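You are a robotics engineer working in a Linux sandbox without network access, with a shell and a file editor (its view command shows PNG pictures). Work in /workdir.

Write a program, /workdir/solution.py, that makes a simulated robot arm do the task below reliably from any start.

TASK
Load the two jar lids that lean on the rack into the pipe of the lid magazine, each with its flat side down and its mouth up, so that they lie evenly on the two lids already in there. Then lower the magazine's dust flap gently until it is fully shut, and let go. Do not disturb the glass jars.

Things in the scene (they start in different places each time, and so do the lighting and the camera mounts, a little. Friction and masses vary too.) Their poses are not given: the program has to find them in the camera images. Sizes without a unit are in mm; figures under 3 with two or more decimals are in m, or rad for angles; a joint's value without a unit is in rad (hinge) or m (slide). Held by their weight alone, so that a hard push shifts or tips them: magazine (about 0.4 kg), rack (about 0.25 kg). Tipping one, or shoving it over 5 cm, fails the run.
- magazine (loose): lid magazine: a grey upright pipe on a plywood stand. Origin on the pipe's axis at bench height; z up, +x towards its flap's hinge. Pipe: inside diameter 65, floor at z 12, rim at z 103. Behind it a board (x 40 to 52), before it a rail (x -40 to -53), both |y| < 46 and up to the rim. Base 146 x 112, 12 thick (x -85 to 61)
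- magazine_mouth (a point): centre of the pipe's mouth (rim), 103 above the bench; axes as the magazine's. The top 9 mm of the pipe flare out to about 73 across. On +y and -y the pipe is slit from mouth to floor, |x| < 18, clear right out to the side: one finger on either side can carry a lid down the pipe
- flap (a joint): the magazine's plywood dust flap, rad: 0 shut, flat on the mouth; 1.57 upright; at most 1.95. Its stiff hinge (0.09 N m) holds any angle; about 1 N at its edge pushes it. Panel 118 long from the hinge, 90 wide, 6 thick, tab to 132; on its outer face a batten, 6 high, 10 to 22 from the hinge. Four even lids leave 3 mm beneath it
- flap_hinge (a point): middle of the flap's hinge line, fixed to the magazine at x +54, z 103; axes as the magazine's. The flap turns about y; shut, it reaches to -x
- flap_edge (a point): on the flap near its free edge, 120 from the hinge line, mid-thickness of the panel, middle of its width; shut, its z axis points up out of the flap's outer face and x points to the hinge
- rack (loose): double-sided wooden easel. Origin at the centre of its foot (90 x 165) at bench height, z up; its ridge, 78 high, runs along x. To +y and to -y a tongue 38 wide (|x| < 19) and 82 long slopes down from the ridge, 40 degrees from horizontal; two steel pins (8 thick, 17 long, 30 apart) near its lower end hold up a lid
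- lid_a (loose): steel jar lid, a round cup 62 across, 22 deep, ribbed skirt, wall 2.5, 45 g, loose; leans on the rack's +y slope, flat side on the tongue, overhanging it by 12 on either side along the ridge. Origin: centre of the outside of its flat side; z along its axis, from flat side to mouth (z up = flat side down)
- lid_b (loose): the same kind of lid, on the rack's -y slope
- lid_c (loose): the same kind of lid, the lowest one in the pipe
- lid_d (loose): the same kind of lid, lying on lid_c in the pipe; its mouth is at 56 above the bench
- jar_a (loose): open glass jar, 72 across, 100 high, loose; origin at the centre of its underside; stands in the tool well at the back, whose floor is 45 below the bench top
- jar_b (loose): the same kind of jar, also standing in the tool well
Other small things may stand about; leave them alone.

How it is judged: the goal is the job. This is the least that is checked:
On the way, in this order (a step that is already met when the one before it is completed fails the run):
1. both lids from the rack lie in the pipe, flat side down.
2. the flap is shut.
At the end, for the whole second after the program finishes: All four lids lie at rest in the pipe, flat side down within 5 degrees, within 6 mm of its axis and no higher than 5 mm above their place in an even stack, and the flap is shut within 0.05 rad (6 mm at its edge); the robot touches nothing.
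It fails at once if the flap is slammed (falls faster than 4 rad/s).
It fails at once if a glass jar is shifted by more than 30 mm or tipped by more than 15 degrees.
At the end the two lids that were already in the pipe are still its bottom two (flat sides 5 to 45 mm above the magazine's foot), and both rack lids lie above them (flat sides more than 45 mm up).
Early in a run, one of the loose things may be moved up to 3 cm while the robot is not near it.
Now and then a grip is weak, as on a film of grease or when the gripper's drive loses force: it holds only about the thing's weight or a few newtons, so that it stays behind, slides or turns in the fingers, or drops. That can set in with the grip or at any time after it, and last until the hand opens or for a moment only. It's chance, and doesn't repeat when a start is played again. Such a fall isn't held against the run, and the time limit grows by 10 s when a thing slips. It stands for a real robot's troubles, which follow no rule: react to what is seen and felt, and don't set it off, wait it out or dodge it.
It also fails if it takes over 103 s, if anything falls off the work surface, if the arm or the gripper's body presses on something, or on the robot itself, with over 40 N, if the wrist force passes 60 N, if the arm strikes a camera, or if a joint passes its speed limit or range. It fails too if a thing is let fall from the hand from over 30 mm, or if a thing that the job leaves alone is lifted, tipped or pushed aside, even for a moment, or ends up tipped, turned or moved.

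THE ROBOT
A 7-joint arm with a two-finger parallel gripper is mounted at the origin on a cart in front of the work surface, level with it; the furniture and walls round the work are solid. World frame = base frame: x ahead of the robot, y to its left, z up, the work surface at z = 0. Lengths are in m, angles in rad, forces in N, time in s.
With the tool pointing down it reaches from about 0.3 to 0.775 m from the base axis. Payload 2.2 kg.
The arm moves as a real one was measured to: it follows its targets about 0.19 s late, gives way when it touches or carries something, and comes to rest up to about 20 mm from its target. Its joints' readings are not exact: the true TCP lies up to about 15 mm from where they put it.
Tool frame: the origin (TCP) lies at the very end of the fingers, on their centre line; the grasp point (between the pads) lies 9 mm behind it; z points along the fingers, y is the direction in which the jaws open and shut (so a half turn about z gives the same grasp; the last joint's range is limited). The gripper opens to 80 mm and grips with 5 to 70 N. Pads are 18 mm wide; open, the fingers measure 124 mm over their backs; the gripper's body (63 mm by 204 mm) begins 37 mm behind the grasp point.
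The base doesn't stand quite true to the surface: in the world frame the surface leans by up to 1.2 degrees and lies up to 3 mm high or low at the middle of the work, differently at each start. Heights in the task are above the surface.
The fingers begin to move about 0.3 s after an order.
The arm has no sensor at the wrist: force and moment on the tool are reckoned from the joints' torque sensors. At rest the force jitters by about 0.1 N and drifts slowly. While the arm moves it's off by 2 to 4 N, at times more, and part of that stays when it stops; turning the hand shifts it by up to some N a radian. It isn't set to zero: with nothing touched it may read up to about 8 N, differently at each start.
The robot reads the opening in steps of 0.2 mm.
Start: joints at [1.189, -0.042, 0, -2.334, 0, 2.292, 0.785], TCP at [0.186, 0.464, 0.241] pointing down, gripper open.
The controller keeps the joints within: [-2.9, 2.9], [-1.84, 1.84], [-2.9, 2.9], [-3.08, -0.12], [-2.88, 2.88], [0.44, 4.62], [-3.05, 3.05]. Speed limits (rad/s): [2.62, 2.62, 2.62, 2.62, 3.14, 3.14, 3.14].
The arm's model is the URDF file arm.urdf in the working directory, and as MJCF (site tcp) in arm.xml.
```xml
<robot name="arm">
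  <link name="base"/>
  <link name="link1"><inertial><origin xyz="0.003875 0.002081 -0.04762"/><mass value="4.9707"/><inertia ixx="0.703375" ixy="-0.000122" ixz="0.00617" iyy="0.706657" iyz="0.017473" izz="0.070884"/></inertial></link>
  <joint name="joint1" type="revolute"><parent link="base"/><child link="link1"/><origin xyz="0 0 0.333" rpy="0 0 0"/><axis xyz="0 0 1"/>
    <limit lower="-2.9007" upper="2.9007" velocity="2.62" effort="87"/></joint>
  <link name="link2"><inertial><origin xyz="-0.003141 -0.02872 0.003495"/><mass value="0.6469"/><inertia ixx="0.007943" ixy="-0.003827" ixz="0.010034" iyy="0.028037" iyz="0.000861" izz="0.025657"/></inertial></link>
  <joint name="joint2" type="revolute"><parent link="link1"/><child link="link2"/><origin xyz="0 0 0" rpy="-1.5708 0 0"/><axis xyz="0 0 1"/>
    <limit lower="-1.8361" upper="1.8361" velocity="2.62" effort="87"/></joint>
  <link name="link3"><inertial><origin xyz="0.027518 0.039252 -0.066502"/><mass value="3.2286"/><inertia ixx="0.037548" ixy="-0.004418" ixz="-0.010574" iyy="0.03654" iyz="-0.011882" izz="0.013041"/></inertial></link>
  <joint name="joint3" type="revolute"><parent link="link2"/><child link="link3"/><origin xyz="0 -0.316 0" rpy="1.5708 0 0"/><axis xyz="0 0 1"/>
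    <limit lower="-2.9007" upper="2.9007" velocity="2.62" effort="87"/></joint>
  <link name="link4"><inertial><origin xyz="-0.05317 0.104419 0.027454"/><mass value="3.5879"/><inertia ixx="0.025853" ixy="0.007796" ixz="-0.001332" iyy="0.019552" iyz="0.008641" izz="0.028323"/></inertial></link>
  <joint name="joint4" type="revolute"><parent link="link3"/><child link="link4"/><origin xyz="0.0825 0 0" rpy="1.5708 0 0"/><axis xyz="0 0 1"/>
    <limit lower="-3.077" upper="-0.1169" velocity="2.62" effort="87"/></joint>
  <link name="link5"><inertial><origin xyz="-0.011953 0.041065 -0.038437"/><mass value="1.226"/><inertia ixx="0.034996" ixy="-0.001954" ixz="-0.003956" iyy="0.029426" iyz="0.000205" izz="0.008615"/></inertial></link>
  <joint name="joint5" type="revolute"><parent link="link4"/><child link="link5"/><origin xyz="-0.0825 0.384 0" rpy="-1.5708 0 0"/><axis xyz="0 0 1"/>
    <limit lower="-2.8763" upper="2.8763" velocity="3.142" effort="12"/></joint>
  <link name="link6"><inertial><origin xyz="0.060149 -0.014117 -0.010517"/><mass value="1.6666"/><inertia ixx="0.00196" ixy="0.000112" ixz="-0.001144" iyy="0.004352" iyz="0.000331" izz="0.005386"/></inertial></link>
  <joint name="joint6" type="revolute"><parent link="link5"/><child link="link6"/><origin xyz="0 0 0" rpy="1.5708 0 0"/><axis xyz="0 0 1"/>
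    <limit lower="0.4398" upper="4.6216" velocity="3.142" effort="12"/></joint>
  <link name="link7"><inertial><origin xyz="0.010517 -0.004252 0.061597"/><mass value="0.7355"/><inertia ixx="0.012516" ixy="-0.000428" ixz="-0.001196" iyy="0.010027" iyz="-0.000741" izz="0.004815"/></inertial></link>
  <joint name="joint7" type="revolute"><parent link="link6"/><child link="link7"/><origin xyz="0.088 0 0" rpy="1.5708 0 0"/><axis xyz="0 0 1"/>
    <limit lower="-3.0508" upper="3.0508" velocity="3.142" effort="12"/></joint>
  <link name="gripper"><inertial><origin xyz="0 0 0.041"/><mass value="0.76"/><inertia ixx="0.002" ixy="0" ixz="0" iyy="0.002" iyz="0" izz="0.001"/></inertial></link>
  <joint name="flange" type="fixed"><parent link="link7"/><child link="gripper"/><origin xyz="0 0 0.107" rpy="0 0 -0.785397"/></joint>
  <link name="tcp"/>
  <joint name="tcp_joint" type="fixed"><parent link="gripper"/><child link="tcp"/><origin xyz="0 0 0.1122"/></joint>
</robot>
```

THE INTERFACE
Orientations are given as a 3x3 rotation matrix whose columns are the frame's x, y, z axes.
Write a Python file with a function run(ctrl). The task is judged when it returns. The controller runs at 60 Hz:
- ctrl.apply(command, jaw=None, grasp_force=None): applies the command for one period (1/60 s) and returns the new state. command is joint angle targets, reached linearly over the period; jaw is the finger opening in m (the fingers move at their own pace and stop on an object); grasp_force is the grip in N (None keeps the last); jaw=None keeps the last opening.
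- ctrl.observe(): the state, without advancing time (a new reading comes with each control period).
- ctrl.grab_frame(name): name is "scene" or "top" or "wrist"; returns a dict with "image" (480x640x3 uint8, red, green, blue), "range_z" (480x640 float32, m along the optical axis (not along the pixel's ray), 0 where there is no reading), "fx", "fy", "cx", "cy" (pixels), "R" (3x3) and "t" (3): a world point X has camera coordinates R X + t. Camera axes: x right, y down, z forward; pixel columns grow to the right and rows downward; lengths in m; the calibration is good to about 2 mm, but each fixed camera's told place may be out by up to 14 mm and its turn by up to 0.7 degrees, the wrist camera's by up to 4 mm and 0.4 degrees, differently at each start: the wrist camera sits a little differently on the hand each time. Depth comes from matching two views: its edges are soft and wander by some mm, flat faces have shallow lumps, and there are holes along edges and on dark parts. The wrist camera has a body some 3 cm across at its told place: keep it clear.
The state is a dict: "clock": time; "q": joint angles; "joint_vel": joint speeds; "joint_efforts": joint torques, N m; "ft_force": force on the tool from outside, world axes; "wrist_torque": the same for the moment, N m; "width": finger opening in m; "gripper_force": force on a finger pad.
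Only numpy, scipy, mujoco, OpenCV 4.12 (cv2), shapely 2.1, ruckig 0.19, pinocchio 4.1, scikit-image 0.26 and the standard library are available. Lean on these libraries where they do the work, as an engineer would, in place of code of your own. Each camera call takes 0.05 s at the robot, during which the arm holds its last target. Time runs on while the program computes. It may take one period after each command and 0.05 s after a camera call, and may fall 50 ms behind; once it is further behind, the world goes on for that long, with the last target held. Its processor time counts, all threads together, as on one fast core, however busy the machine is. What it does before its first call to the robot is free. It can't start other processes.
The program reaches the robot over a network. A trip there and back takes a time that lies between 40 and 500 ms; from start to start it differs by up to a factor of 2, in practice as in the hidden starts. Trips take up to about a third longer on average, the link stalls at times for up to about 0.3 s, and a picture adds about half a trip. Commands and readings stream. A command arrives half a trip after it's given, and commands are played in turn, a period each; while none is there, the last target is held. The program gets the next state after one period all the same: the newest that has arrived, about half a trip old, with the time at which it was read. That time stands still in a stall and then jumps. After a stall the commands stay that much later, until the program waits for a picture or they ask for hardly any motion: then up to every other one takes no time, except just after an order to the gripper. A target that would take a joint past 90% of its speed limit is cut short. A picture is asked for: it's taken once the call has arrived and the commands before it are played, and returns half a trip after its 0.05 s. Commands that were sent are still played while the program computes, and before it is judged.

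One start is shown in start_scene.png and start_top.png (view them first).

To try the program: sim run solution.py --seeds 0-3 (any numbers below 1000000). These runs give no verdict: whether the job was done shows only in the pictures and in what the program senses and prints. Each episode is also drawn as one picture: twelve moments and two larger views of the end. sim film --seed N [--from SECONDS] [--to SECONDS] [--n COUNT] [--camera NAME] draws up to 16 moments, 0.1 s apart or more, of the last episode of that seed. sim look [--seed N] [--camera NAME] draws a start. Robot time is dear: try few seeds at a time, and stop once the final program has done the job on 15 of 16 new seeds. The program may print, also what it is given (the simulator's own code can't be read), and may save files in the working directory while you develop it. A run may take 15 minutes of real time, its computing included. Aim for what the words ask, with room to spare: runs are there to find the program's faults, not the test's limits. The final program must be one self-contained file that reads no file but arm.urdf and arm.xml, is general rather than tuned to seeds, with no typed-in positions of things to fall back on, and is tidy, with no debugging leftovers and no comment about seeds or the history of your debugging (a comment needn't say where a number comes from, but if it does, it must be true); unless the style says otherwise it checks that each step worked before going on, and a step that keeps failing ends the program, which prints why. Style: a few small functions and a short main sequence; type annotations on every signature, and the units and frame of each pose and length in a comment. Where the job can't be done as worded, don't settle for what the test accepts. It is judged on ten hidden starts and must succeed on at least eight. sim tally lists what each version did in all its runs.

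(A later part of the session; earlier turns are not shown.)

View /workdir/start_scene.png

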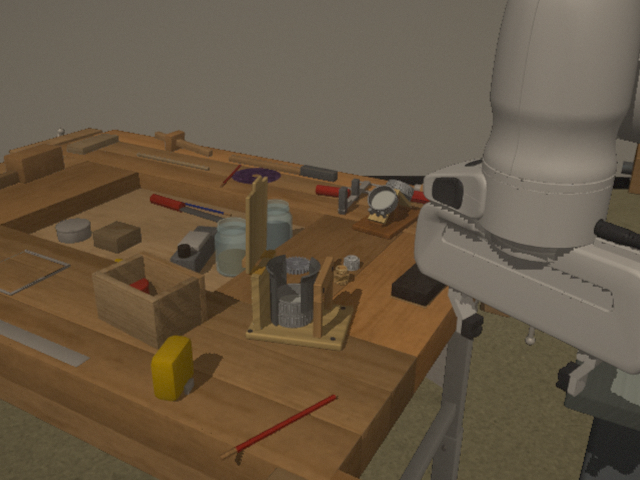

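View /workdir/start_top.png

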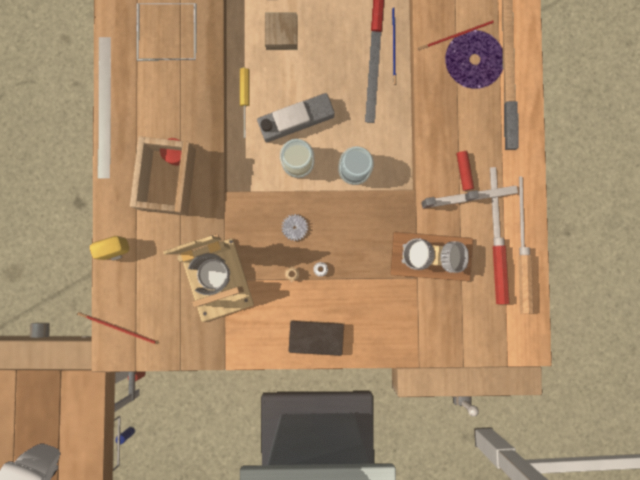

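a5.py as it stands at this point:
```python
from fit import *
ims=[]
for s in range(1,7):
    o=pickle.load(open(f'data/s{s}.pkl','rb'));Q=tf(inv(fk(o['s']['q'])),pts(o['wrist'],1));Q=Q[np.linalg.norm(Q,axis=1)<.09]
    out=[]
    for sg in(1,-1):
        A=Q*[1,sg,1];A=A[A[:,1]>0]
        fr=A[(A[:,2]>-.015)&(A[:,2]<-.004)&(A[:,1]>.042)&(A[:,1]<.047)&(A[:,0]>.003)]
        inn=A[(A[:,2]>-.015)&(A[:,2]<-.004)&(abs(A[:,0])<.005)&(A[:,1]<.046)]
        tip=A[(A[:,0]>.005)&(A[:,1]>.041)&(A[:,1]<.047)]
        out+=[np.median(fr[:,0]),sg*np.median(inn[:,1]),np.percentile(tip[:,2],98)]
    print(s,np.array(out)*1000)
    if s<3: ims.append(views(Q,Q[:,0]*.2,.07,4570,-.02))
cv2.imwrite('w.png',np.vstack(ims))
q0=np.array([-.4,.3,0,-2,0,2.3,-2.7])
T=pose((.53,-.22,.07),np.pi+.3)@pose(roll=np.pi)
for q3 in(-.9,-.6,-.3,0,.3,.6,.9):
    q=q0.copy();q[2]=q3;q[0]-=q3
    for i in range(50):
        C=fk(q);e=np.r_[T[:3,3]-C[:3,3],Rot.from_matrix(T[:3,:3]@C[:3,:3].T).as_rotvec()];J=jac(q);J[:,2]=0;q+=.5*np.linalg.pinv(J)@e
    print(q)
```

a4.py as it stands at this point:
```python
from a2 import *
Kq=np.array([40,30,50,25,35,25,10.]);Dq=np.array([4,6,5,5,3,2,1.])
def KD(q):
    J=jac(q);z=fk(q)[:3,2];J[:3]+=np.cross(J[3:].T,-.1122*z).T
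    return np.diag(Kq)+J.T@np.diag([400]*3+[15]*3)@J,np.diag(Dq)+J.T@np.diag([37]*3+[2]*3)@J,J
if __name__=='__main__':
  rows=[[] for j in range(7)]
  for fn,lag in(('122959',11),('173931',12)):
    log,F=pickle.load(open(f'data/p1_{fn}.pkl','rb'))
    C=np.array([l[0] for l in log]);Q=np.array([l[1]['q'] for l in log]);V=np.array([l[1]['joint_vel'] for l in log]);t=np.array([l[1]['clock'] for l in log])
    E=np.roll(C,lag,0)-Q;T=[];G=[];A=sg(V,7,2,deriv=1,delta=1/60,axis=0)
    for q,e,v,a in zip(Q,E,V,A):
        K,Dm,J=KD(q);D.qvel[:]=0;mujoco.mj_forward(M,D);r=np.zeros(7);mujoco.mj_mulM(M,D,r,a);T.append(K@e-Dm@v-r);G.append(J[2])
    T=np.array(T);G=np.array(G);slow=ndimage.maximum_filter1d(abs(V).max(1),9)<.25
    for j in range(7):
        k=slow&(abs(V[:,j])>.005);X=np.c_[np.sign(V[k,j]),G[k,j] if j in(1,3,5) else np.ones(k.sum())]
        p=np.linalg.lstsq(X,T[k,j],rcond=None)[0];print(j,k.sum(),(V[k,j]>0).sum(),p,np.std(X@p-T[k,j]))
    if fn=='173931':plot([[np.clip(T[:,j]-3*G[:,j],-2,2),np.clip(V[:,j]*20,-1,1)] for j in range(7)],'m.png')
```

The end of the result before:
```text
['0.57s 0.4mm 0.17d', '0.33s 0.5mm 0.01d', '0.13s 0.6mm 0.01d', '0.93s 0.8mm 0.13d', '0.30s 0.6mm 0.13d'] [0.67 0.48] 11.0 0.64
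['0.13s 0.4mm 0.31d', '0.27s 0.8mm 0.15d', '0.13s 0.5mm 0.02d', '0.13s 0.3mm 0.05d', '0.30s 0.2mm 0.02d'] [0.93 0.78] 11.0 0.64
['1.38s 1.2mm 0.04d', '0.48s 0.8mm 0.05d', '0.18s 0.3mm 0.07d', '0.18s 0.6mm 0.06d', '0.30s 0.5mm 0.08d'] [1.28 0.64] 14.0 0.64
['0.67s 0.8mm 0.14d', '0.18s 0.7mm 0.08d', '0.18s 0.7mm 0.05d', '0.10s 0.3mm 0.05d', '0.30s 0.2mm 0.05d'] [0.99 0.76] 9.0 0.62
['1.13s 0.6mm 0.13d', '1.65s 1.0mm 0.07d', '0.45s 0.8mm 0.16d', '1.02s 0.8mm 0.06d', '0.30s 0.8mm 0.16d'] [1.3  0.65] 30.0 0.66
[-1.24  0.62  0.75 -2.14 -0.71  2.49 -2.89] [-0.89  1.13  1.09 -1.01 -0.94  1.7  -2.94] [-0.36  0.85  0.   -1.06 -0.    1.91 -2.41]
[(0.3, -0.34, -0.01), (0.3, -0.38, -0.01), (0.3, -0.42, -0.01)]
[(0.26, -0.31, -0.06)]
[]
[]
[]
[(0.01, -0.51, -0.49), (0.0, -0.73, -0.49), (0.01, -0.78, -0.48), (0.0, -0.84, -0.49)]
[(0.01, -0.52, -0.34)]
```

```bash
cd /workdir; cat > part2.py <<'E'


# ---------------------------------------------------------------- shapes, as rows of point (m) and normal

SPACING = 0.0015  # m between a shape's points
NORMAL_WEIGHT = 0.006  # m that a unit difference in normal counts for when points are paired
LID_RADIUS, LID_DEPTH = 0.031, 0.022  # m
PIPE_FLOOR, RIM = 0.012, 0.103  # m, magazine frame
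HINGE = pose(0.054, 0, RIM)  # magazine frame


def span(low: float, high: float) -> Array:
    return np.linspace(low, high, max(2, round(abs(high - low) / SPACING) + 1))


def box(low: Sequence[float], high: Sequence[float]) -> Array:
    """The faces of a box between two corners (m)."""
    faces = []
    for axis in range(3):
        for side, level in ((-1, low[axis]), (1, high[axis])):
            grid = np.meshgrid(*[[level] if i == axis else span(low[i], high[i]) for i in range(3)])
            points = np.stack(grid, -1).reshape(-1, 3)
            faces.append(np.c_[points, np.tile(side * np.eye(3)[axis], (len(points), 1))])
    return np.vstack(faces)


def lathe(outline: Sequence[tuple[float, float]]) -> Array:
    """An outline of (radius, z) in m turned about z; the solid lies to the outline's left."""
    rings = []
    for start, end in zip(np.array(outline), np.array(outline[1:])):
        length = np.linalg.norm(end - start)
        outward, downward = (end - start)[::-1] / length
        for radius, z in np.linspace(start, end, len(span(0, length))):
            turn = np.linspace(0, 2 * np.pi, len(span(0, 2 * np.pi * radius)), endpoint=False)
            radial, ones = np.c_[np.cos(turn), np.sin(turn)], np.ones(len(turn))
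            rings.append(np.c_[radius * radial, z * ones, outward * radial, -downward * ones])
    return np.vstack(rings)


class Shape:
    """A thing's surface in its own frame."""

    def __init__(self, *parts: Array) -> None:
        self.points, self.normals = np.hsplit(np.vstack(parts), 2)
        self.tree = cKDTree(np.c_[self.points, NORMAL_WEIGHT * self.normals])


def magazine_shape() -> Shape:
    pipe = lathe([(0.0355, 0.012), (0.0355, 0.094), (0.039, RIM), (0.0365, RIM), (0.0325, 0.094), (0.0325, 0.012)])
    base = box((-0.085, -0.056, 0), (0.061, 0.056, 0.012))
    return Shape(pipe[abs(pipe[:, 0]) > 0.018], base[base[:, 5] >= 0],
                 box((0.040, -0.046, 0.012), (0.052, 0.046, RIM)),  # board
                 box((-0.053, -0.046, 0.083), (-0.040, 0.046, 0.102)),  # rail, and its two posts
                 box((-0.053, -0.046, 0.012), (-0.040, -0.034, 0.083)),
                 box((-0.053, 0.034, 0.012), (-0.040, 0.046, 0.083)))


MAGAZINE = magazine_shape()
LID = Shape(lathe([(0, 0), (0.0305, 0), (0.0305, LID_DEPTH), (0.0285, LID_DEPTH), (0.0285, 0.003), (0, 0.003)]))


# ---------------------------------------------------------------- vision

def unproject(frame: Frame, depth: Array, stride: int = 1) -> Array:
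    """A point (m, camera frame) for every stride-th pixel."""
    row, column = np.mgrid[:depth.shape[0]:stride, :depth.shape[1]:stride]
    rays = np.dstack([(column - frame["cx"]) / frame["fx"], (row - frame["cy"]) / frame["fy"], np.ones(row.shape)])
    return rays * depth[::stride, ::stride, None]


class View:
    """One wrist picture as surface points (m) and normals, world frame."""

    def __init__(self, arm: Arm, mount: Array) -> None:
        """mount: the camera's true place less its told place (m, tool frame)."""
        self.frame = frame = arm.ctrl.grab_frame("wrist")
        arm.state = arm.ctrl.observe()
        self.tcp = arm.tcp
        self.camera = inv(np.r_[np.c_[frame["R"], frame["t"]], [[0, 0, 0, 1]]])
        self.camera[:3, 3] += self.tcp[:3, :3] @ mount
        depth = frame["range_z"]
        weight = cv2.GaussianBlur((depth > 0).astype(np.float32), (0, 0), 1.6)
        self.grid = carry(self.camera, unproject(frame, cv2.GaussianBlur(depth, (0, 0), 1.6) / (weight + 1e-9), 2))
        normals = np.cross(*np.gradient(self.grid, axis=(0, 1)))
        self.pixel_area = np.linalg.norm(normals, axis=2)  # m^2
        self.normal_grid = normals / (self.pixel_area[..., None] + 1e-15)
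        rays = self.camera[:3, 3] - self.grid
        facing = (rays * self.normal_grid).sum(2) / (np.linalg.norm(rays, axis=2) + 1e-9)
        self.valid = (weight[::2, ::2] > 0.7) & (facing > 0.17)
        self.points, self.normals = self.grid[self.valid], self.normal_grid[self.valid]

    def fit(self, shape: Shape, guess: Pose, reach: float = 0.012) -> tuple[float, Pose]:
        """Align a shape that is up to about reach (m) from guess; returns its agreement and its pose."""
        local = carry(inv(guess), self.points)
        near = np.flatnonzero(((local > shape.points.min(0) - reach) & (local < shape.points.max(0) + reach)).all(1))
        for scale, count in zip(np.geomspace(reach / 2, 0.0007, 12).repeat(2), [400] * 20 + [2500] * 4):
            some = near[::max(1, len(near) // count)]
            points, normals = carry(inv(guess), self.points[some]), self.normals[some] @ guess[:3, :3]
            gap, index = shape.tree.query(np.c_[points, NORMAL_WEIGHT * normals],
                                          distance_upper_bound=3 * scale + 0.003)
            paired = np.isfinite(gap)
            if paired.sum() < 30:
                return 0.0, guess
            points, normals = points[paired], shape.normals[index[paired]]
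            offset = points - shape.points[index[paired]]
            size = np.linalg.norm(offset, axis=1, keepdims=True)
            normals = np.where(size > SPACING, offset / (size + 1e-9), normals)  # also pulls on a face's edges
            error = (offset * normals).sum(1)
            rows = np.c_[normals, np.cross(points, normals)]
            weighted = rows.T / (1 + (error / scale) ** 2) ** 2
            step = np.linalg.solve(weighted @ rows + np.diag([0.5] * 3 + [0.002] * 3), weighted @ error)
            guess = guess @ pose(*step[:3], *step[:2:-1])
        return self.agreement(shape, guess), guess

    def agreement(self, shape: Shape, placed: Pose) -> float:
        """0 to 1: how much of the placed shape the picture confirms, against how much it sees through."""
        relative = inv(self.camera) @ placed
        points, normals = carry(relative, shape.points), shape.normals @ relative[:3, :3].T
        points = points[(points * normals).sum(1) < -0.3 * np.linalg.norm(points, axis=1)]
        frame = self.frame
        pixels = np.rint(points[:, :2] / points[:, 2:] * [frame["fx"], frame["fy"]] + [frame["cx"], frame["cy"]])
        depth = ndimage.map_coordinates(frame["range_z"], pixels.T[::-1], order=0)
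        beyond = (depth - points[:, 2])[depth > 0]  # m
        confirmed = (abs(beyond) < 0.0025).sum()
        return float(confirmed / max(confirmed + (beyond > 0.0025).sum(), 900))

    def lids(self) -> list[Pose]:
        """Every lid whose floor or flat side is in plain sight."""
        smooth = cv2.GaussianBlur(self.normal_grid, (0, 0), 1.2)
        bend = np.sqrt(sum((change ** 2).sum(2) for change in np.gradient(smooth, axis=(0, 1))))
        labels, _ = ndimage.label(self.valid & (bend < 0.05))
        areas = np.bincount(labels.ravel(), self.pixel_area.ravel())  # m^2
        found = []
        for label in np.flatnonzero((areas > 0.0005) & (areas < 0.0034)):
            patch = self.grid[labels == label]
            centre, normal = patch.mean(0), self.normal_grid[labels == label].mean(0)
            if np.linalg.norm(patch - centre, axis=1).max() > 0.036 or normal[2] < 0.4:
                continue
            guess = pose(*centre)
            guess[:3, :3] = Rotation.align_vectors(normal, [0, 0, 1])[0].as_matrix()
            score, lid = best_fit(self, LID, [guess @ pose(z=-0.003), guess @ DOWN])
            if score > 0.8:
                found.append(lid)
        return found


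def best_fit(view: View, shape: Shape, guesses: Sequence[Pose], reach: float = 0.012) -> tuple[float, Pose]:
    """The best agreement and pose from the guesses, which are tried in turn until one is convincing."""
    best = (0.0, guesses[0])
    for guess in guesses:
        best = max(best, view.fit(shape, guess, reach), key=lambda result: result[0])
        if best[0] > 0.9:
            break
    return best


def camera_mount(arm: Arm) -> Array:
    """The wrist camera's true place less its told place (m, tool frame), from the faces of the open pads."""
    view = View(arm, np.zeros(3))
    points, normals = carry(inv(view.tcp), view.points), view.normals @ view.tcp[:3, :3]
    pads = (abs(abs(points[:, 1]) - 0.043) < 0.009) & (abs(points[:, 0]) < 0.016) & (abs(points[:, 2] + 0.012) < 0.012)
    side = np.median(points[pads & (normals[:, 0] > 0.9), 0])
    middle = np.mean([np.median(points[pads & (normals[:, 1] * sign > 0.8) & (points[:, 1] * sign < 0), 1])
                      for sign in (1, -1)])
    back = np.median(points[pads & (normals[:, 2] < -0.9), 2])
    return np.clip(np.nan_to_num([0.009 - side, -middle, -0.018 - back]), -0.005, 0.005)
E
cat > t2.py <<'E'
exec(open('part1.py').read()+open('part2.py').read())
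import pickle,time
np.set_printoptions(precision=2,suppress=True,linewidth=160)
def show(T): return np.r_[T[:3,3]*1000,Rotation.from_matrix(T[:3,:3]).as_euler('xyz',degrees=True)].round(2)
class C:
    def __init__(s,f,st): s.f=f;s.s=st
    def observe(s): return s.s
    def grab_frame(s,n): return s.f
def V(f,m=np.zeros(3)): return View(Arm(C(f,f['s'])),m)
if __name__=='__main__':
  ms=[]
  for s in range(1,7):
    o=pickle.load(open(f'data/s{s}.pkl','rb'));ms.append(camera_mount(Arm(C(o['wrist'],o['s']))));print(ms[-1]*1000)
  for fn,m in(('122959',ms[0]),('173931',ms[1])):
    log,F=pickle.load(open(f'data/p1_{fn}.pkl','rb'))
    for n in('mag20','mag16','mag13','shut'):
        t=time.time();v=V(F[n],m);t1=time.time();sc,T=v.fit(MAGAZINE,F['Tm'],.03);print(n,'%.2f'%sc,show(T),'%.3f %.3f'%(t1-t,time.time()-t1))
        sc,L=v.fit(LID,T@pose(z=.034),.006);print('     lid %.2f'%sc,show(inv(T)@L))
    v=V(F['mag20'],m);r=np.random.default_rng(0)
    print([round(v.fit(MAGAZINE,T@pose(.04*np.cos(a),.04*np.sin(a),r.normal(0,.01),r.normal(0,.1)),.03)[0],2) for a in np.arange(12)*.52])
    for n in('rack','lid1far','lid1','lid-1far','lid-1'):
        v=V(F[n],m);t=time.time();Ls=v.lids();print(n,[(L[:3,3]*1000,L[:3,2],round(v.agreement(LID,L),2)) for L in Ls],'%.2f'%(time.time()-t))
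E
OMP_NUM_THREADS=1 python3 t2.py
```

```text
[ 1.27 -1.71 -0.1 ]
[ 2.92 -0.89 -1.39]
[-0.67 -4.2   0.9 ]
[-0.84 -0.55 -3.92]
[-2.76 -0.83 -2.87]
[-0.33 -5.    2.14]
mag20 0.31 [538.21 259.11  -2.16  -7.65   0.34  -6.01] 0.019 0.040
     lid 0.91 [ 11.37 -30.11  37.23   7.73   0.23   3.11]
mag16 0.31 [538.2  253.4   -1.67  -8.41   0.33  -1.89] 0.015 0.042
     lid 0.91 [  9.15 -26.3   36.52   8.01  -0.85   8.19]
mag13 0.34 [538.91 256.18  -3.04  -7.69   1.01   0.65] 0.014 0.042
     lid 0.89 [  7.17 -29.31  37.8    3.93  -0.61   9.42]
shut 0.27 [536.55 280.11  -2.94  -7.85   0.92  16.76] 0.014 0.035
     lid 0.07 [-8.75 -9.81 34.71 -4.21  7.17  5.84]
[0.24, 0.44, 0.44, 0.45, 0.44, 0.51, 0.54, 0.34, 0.37, 0.86, 0.85, 0.24]
rack [(array([ 509.61, -200.15,   58.45]), array([-0.18,  0.63,  0.76]), 0.9)] 0.11
lid1far [(array([ 507.93, -195.  ,   60.58]), array([ 0.18, -0.62, -0.76]), 0.98)] 0.16
lid1 [(array([ 508.46, -194.91,   60.29]), array([ 0.19, -0.62, -0.76]), 0.98)] 0.15
lid-1far [(array([ 523.61, -255.62,   55.32]), array([ 0.21, -0.6 ,  0.77]), 0.91), (array([ 393.12, -312.36,    5.82]), array([-0.03, -0.02, -1.  ]), 0.98), (array([ 709.11, -273.78,   -4.69]), array([-0.03, -0.02, -1.  ]), 0.92)] 0.15
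lid-1 [(array([ 523.95, -254.95,   55.91]), array([ 0.21, -0.6 ,  0.77]), 0.86), (array([ 648.56, -226.7 ,   -3.45]), array([-0.03, -0.02, -1.  ]), 1.0)] 0.13
mag20 0.89 [ 550.21 -203.48   -1.78    0.45   -0.25  -26.33] 0.014 0.037
     lid 0.93 [-1.48 -0.15 35.01  0.06  0.53 -1.97]
mag16 0.90 [ 550.2  -203.11   -1.85    0.43   -0.28  -26.54] 0.018 0.049
     lid 0.94 [-1.24 -0.32 34.91  0.28  0.1   4.31]
mag13 0.90 [ 550.14 -202.71   -1.92    0.47   -0.3   -26.39] 0.018 0.045
     lid 0.95 [-1.31  0.09 34.9   0.28  0.13 -1.37]
shut 0.86 [ 550.28 -201.79   -2.14    0.58   -0.07  -26.27] 0.016 0.037
     lid 0.95 [-0.96 -0.68 35.11  0.05 -0.03 -1.28]
[0.89, 0.88, 0.42, 0.47, 0.32, 0.27, 0.25, 0.23, 0.28, 0.36, 0.47, 0.88]
rack [(array([-373.07,  266.48, -870.98]), array([ 0.02,  0.01, -1.  ]), 0.84), (array([531.42, 212.88,  58.45]), array([0.19, 0.61, 0.77]), 0.91), (array([763.1 , -34.63, -39.3 ]), array([ 0.03,  0.01, -1.  ]), 0.84), (array([421.9 ,  20.08,  26.61]), array([ 0.01,  0.  , -1.  ]), 0.91)] 0.15
lid1far [(array([644.31, 291.02,   8.61]), array([ 0.03,  0.  , -1.  ]), 1.0), (array([607.93, 298.3 ,   7.5 ]), array([ 0.03,  0.  , -1.  ]), 1.0), (array([531.64, 217.28,  61.24]), array([-0.17, -0.61, -0.77]), 0.97)] 0.25
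lid1 [(array([531.38, 215.16,  58.79]), array([0.17, 0.61, 0.77]), 0.9)] 0.13
lid-1far [(array([512.45, 155.99,  55.56]), array([-0.19, -0.62,  0.76]), 0.91), (array([-337.03,  680.77, -856.13]), array([-0.08, -0.03, -1.  ]), 0.87)] 0.06
lid-1 [(array([511.85, 156.69,  55.99]), array([-0.19, -0.62,  0.76]), 0.91)] 0.11
```

```bash
cd /workdir; python3 - <<'E'
s=open('part2.py').read()
s=s.replace("(0.0285, 0.003), (0, 0.003)","(0.0285, 0.0037), (0, 0.0037)")
s=s.replace('''    def fit(self, shape: Shape, guess: Pose, reach: float = 0.012) -> tuple[float, Pose]:
        """Align a shape that is up to about reach (m) from guess; returns its agreement and its pose."""
        local = carry(inv(guess), self.points)
        near = np.flatnonzero(((local > shape.points.min(0) - reach) & (local < shape.points.max(0) + reach)).all(1))
''','''    def fit(self, shape: Shape, guess: Pose, reach: float, standing: bool) -> tuple[float, Pose]:
        """Align a shape that is up to about reach (m) from guess; returns its agreement and its pose.

        A standing shape keeps the guess's height and tilt.
        """
        local = carry(inv(guess), self.points)
        inside = ((local > shape.points.min(0) - reach) & (local < shape.points.max(0) + reach)).all(1)
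        near = np.flatnonzero(inside & (local[:, 2] > (0.005 if standing else -1)))
        damping = np.diag([0.5, 0.5, 1e9, 1e9, 1e9, 0.002] if standing else [0.5] * 3 + [0.002] * 3)
''')
s=s.replace("weighted @ rows + np.diag([0.5] * 3 + [0.002] * 3)","weighted @ rows + damping")
s=s.replace('''def best_fit(view: View, shape: Shape, guesses: Sequence[Pose], reach: float = 0.012) -> tuple[float, Pose]:''','''def best_fit(view: View, shape: Shape, guesses: Sequence[Pose], reach: float = 0.012,
             standing: bool = False) -> tuple[float, Pose]:''')
s=s.replace("view.fit(shape, guess, reach)","view.fit(shape, guess, reach, standing)").replace("best[0] > 0.9:","best[0] > 0.8:")
s=s.replace('''            score, lid = best_fit(self, LID, [guess @ pose(z=-0.003), guess @ DOWN])
            if score > 0.8:''','''            score, lid = self.fit(LID, guess @ pose(z=-0.004), 0.014, False)
            if score > 0.75:''').replace("Every lid whose floor or flat side is in plain sight","Every lid whose floor is in plain sight through its mouth")
s=s.replace('''    middle = np.mean([np.median(points[pads & (normals[:, 1] * sign > 0.8) & (points[:, 1] * sign < 0), 1])
                      for sign in (1, -1)])
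''','''    face = np.median(points[pads & (normals[:, 1] > 0.9), 1])
''').replace("-middle, -0.018 - back","-arm.state[\"width\"] / 2 - face, -0.0175 - back")
s=s.replace('''def best_fit(''','''def onto_bench(points: Array, near: Pose, radius: float) -> Pose:
    """The pose dropped and levelled onto the bench, as the points (m, world) within radius (m) of it show it."""
    local = carry(inv(near), points[::5])
    local = local[(np.hypot(local[:, 0], local[:, 1]) < radius) & (abs(local[:, 2]) < 0.035)]
    if len(local) < 200:
        raise Failure("the bench is not in sight")
    rows, plane = np.c_[local[:, :2], np.ones(len(local))], np.array([0, 0, np.percentile(local[:, 2], 35)])
    for tolerance in (0.008, 0.006, 0.004, 0.003, 0.003):  # m
        inliers = abs(rows @ plane - local[:, 2]) < tolerance
        plane = np.linalg.lstsq(rows[inliers], local[inliers, 2], rcond=None)[0]
    return near @ pose(z=plane[2], pitch=-plane[0], roll=plane[1])


def find_magazine(view: View, guess: Pose) -> Pose:
    """The magazine's pose, from a guess that is within about 6 cm."""
    guess = onto_bench(view.points, guess, 0.22)
    guesses = [guess @ pose(x, y) for x in (0, -0.035, 0.035) for y in (0, -0.035, 0.035)]
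    score, magazine = best_fit(view, MAGAZINE, guesses, 0.03, standing=True)
    if score < 0.7:
        raise Failure("the wrist camera can't make out the magazine")
    return magazine


def best_fit(''',1) if 0 else s
s=s.replace('''def camera_mount(''','''def onto_bench(points: Array, near: Pose, radius: float) -> Pose:
    """The pose dropped and levelled onto the bench, as the points (m, world) within radius (m) of it show it."""
    local = carry(inv(near), points[::5])
    local = local[(np.hypot(local[:, 0], local[:, 1]) < radius) & (abs(local[:, 2]) < 0.035)]
    if len(local) < 200:
        raise Failure("the bench is not in sight")
    rows, plane = np.c_[local[:, :2], np.ones(len(local))], np.array([0, 0, np.percentile(local[:, 2], 35)])
    for tolerance in (0.008, 0.006, 0.004, 0.003, 0.003):  # m
        inliers = abs(rows @ plane - local[:, 2]) < tolerance
        plane = np.linalg.lstsq(rows[inliers], local[inliers, 2], rcond=None)[0]
    return near @ pose(z=plane[2], pitch=-plane[0], roll=plane[1])


def find_magazine(view: View, guess: Pose) -> Pose:
    """The magazine's pose, from a guess that is within about 6 cm."""
    guess = onto_bench(view.points, guess, 0.22)
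    guesses = [guess @ pose(x, y) for x in (0, -0.035, 0.035) for y in (0, -0.035, 0.035)]
    score, magazine = best_fit(view, MAGAZINE, guesses, 0.03, standing=True)
    if score < 0.7:
        raise Failure("the wrist camera can't make out the magazine")
    return magazine


def camera_mount(''')
open('part2.py','w').write(s)
s=open('t2.py').read()
s=s.replace("sc,T=v.fit(MAGAZINE,F['Tm'],.03)","T=find_magazine(v,F['Tm']);sc=v.agreement(MAGAZINE,T)").replace("z=.034),.006)","z=.034),.006,False)").replace("r.normal(0,.01),r.normal(0,.1)),.03)","0,r.normal(0,.1)),.03,True)")
open('t2.py','w').write(s)
E
OMP_NUM_THREADS=1 python3 t2.py
```

```text
[1.27 2.66 0.4 ]
[ 2.92  0.46 -0.89]
[-0.67  0.18  1.4 ]
[-0.84  0.8  -3.42]
[-2.76 -0.02 -2.37]
[-0.33 -1.    2.64]
mag20 0.85 [549.87 237.61   3.12  -0.47   0.21  -5.92] 0.023 0.069
     lid 0.94 [-2.   -0.21 34.38  0.22  0.88 -2.84]
mag16 0.86 [549.49 238.     2.94  -0.5    0.2   -5.69] 0.023 0.107
     lid 0.96 [-2.07 -0.51 34.36  0.07  1.48  0.77]
mag13 0.87 [549.27 237.95   2.79  -0.54   0.17  -5.83] 0.014 0.330
     lid 0.95 [-2.08 -0.27 34.5   0.1   1.71 -0.61]
shut 0.86 [549.44 237.76   2.75  -0.53   0.19  -6.28] 0.014 0.108
     lid 0.41 [-0.81  1.   35.23  0.04  4.4  -8.37]
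[0.86, 0.86, 0.86, 0.87, 0.86, 0.49, 0.45, 0.86, 0.87, 0.87, 0.87, 0.87]
rack [(array([ 513.9 , -199.31,   57.35]), array([-0.18,  0.63,  0.76]), 0.92)] 0.08
lid1far [(array([ 514.1 , -195.67,   57.07]), array([-0.18,  0.62,  0.76]), 0.9)] 0.11
lid1 [(array([ 513.51, -195.57,   56.51]), array([-0.19,  0.62,  0.76]), 0.89)] 0.10
lid-1far [(array([ 527.48, -253.59,   54.34]), array([ 0.21, -0.6 ,  0.77]), 0.93), (array([ 711.59, -273.5 ,   -8.77]), array([0.03, 0.02, 1.  ]), 0.8)] 0.11
lid-1 [(array([ 527.82, -252.85,   54.88]), array([ 0.21, -0.6 ,  0.77]), 0.86)] 0.08
mag20 0.89 [ 550.89 -202.23   -2.21    0.51   -0.28  -26.51] 0.022 0.087
     lid 0.96 [-1.59 -0.19 34.26  0.02  0.68 -1.7 ]
mag16 0.90 [ 550.77 -201.95   -2.28    0.48   -0.29  -26.5 ] 0.019 0.051
     lid 0.96 [-1.3  -0.24 34.16  0.27  0.25  1.27]
mag13 0.90 [ 550.7  -201.61   -2.35    0.44   -0.3   -26.47] 0.018 0.126
     lid 0.97 [-1.4   0.2  34.16  0.36  0.32 -4.44]
shut 0.87 [ 550.6  -201.56   -2.38    0.44   -0.28  -26.18] 0.032 0.111
     lid 0.97 [-1.1   0.26 34.16  0.24  0.34 -0.86]
[0.89, 0.89, 0.89, 0.89, 0.89, 0.88, 0.48, 0.5, 0.89, 0.89, 0.89, 0.89]
rack [(array([532.6 , 212.16,  57.39]), array([0.19, 0.61, 0.77]), 0.93)] 0.16
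lid1far [(array([532.89, 214.15,  58.08]), array([0.17, 0.61, 0.77]), 0.92)] 0.15
lid1 [(array([532.52, 214.11,  57.84]), array([0.17, 0.61, 0.77]), 0.94)] 0.08
lid-1far [(array([513.9 , 156.52,  54.64]), array([-0.19, -0.62,  0.76]), 0.93)] 0.05
lid-1 [(array([513.44, 157.13,  55.01]), array([-0.19, -0.62,  0.76]), 0.93)] 0.07
```

```bash
cd /workdir; cat > t3.py <<'E'
from t2 import *
from scipy.optimize import least_squares
SK=Shape(lathe([(0.0305, 0), (0.0305, LID_DEPTH), (0.0285, LID_DEPTH), (0.0285, 0.0037)]))
def circ(P):
    r=least_squares(lambda p:np.hypot(P[:,0]-p[0],P[:,1]-p[1])-p[2],[0,0,.03],loss='cauchy',f_scale=.0007);return r.x*1000
for fn in('122959','173931'):
    log,F=pickle.load(open(f'data/p1_{fn}.pkl','rb'))
    for n in('rack','lid1far','lid1','lid-1far','lid-1'):
        v=V(F[n])
        for L in v.lids():
            P=carry(inv(L),v.points);N=v.normals@L[:3,:3];r=np.hypot(P[:,0],P[:,1]);nr=(N[:,:2]*P[:,:2]).sum(1)/r
            k=(abs(r-.03)<.004)&(abs(P[:,2]-.013)<.006)
            try: print(n,'%.2f'%v.agreement(SK,L),'in',circ(P[k&(nr<-.8)]),'out',circ(P[k&(nr>.8)]),'rim',np.percentile(P[abs(r-.03)<.003,2],99)*1000)
            except Exception as e: print(n,v.agreement(SK,L))
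    for n in('mag20','mag16','mag13'):
        v=V(F[n]);T=find_magazine(v,F['Tm']);P=carry(inv(T),v.points);N=v.normals@T[:3,:3];r=np.hypot(P[:,0],P[:,1]);nr=(N[:,:2]*P[:,:2]).sum(1)/r
        md=lambda k,a:round(np.median(P[k,a])*1000,2)
        print(n,'pipe',circ(P[(abs(r-.033)<.004)&(abs(P[:,2]-.076)<.015)&(nr<-.8)]),'lid',circ(P[(abs(r-.029)<.004)&(abs(P[:,2]-.046)<.006)&(nr<-.8)]),'rail',md((N[:,0]<-.9)&(abs(P[:,0]+.053)<.005),0),'board',md((N[:,0]<-.9)&(abs(P[:,0]-.04)<.005),0),'railtop',md((N[:,2]>.9)&(abs(P[:,0]+.047)<.005)&(P[:,2]>.09),2),'base',md((N[:,2]>.9)&(abs(P[:,0]+.07)<.01)&(abs(P[:,1])<.04),2))
E
python3 t3.py
```

```text
rack 0.66 in [-0.83  0.52 27.6 ] out [-0.15 -0.98 28.69] rim 20.687390296682672
lid1far 0.81 in [ 0.05 -0.71 27.73] out [-0.23  0.83 29.07] rim 20.319196002441533
lid1 0.81 in [ 0.04 -0.52 27.95] out [ 0.15 -1.53 30.77] rim 20.99768493680987
lid-1far 0.77 in [ 0.03 -0.6  27.78] out [-0.48  0.77 29.12] rim 21.053351109138603
lid-1far 0.28 in [ 1.47 -0.85 28.3 ] out [1901.29  776.67 2084.42] rim 63.48297557121274
lid-1 0.75 in [-0.02 -0.89 27.58] out [ 0.4  -1.43 30.77] rim 21.513150483449387
mag20 pipe [ 0.07 -0.04 32.28] lid [-0.51 -0.74 27.26] rail -52.55 board 39.34 railtop 100.85 base 12.01
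mag16 pipe [-0.05 -0.15 32.33] lid [-0.3  -1.25 27.12] rail -55.39 board 39.41 railtop 100.94 base 12.0
mag13 pipe [-0.52  0.08 32.77] lid [-0.72 -0.57 27.62] rail -52.59 board 39.41 railtop 100.87 base 11.98
rack 0.75 in [ 0.09  0.71 27.73] out [ 0.29 -0.21 29.61] rim 20.929448775866074
lid1far 0.85 in [-0.34 -0.57 27.8 ] out [ 0.6   0.71 29.02] rim 20.52058177477904
lid1 0.90 in [-0.27 -0.97 27.44] out [-0.46 -1.1  30.87] rim 21.27749706054577
lid-1far 0.73 in [-0.65 -0.36 27.71] out [-0.61  0.4  29.94] rim 119.71131282093887
lid-1 0.86 in [-0.37 -0.5  27.79] out [ 0.64  0.87 28.99] rim 21.433777273214307
mag20 pipe [ 1.18 -0.18 31.41] lid [-0.12 -0.35 27.39] rail -52.84 board 39.2 railtop 101.1 base 12.01
mag16 pipe [-0.33  0.   32.75] lid [-0.26 -0.56 27.65] rail -52.81 board 39.39 railtop 101.06 base 12.01
mag13 pipe [-0.56 -0.03 32.88] lid [-0.13 -0.58 27.31] rail -52.77 board 39.26 railtop 101.09 base 12.04
```

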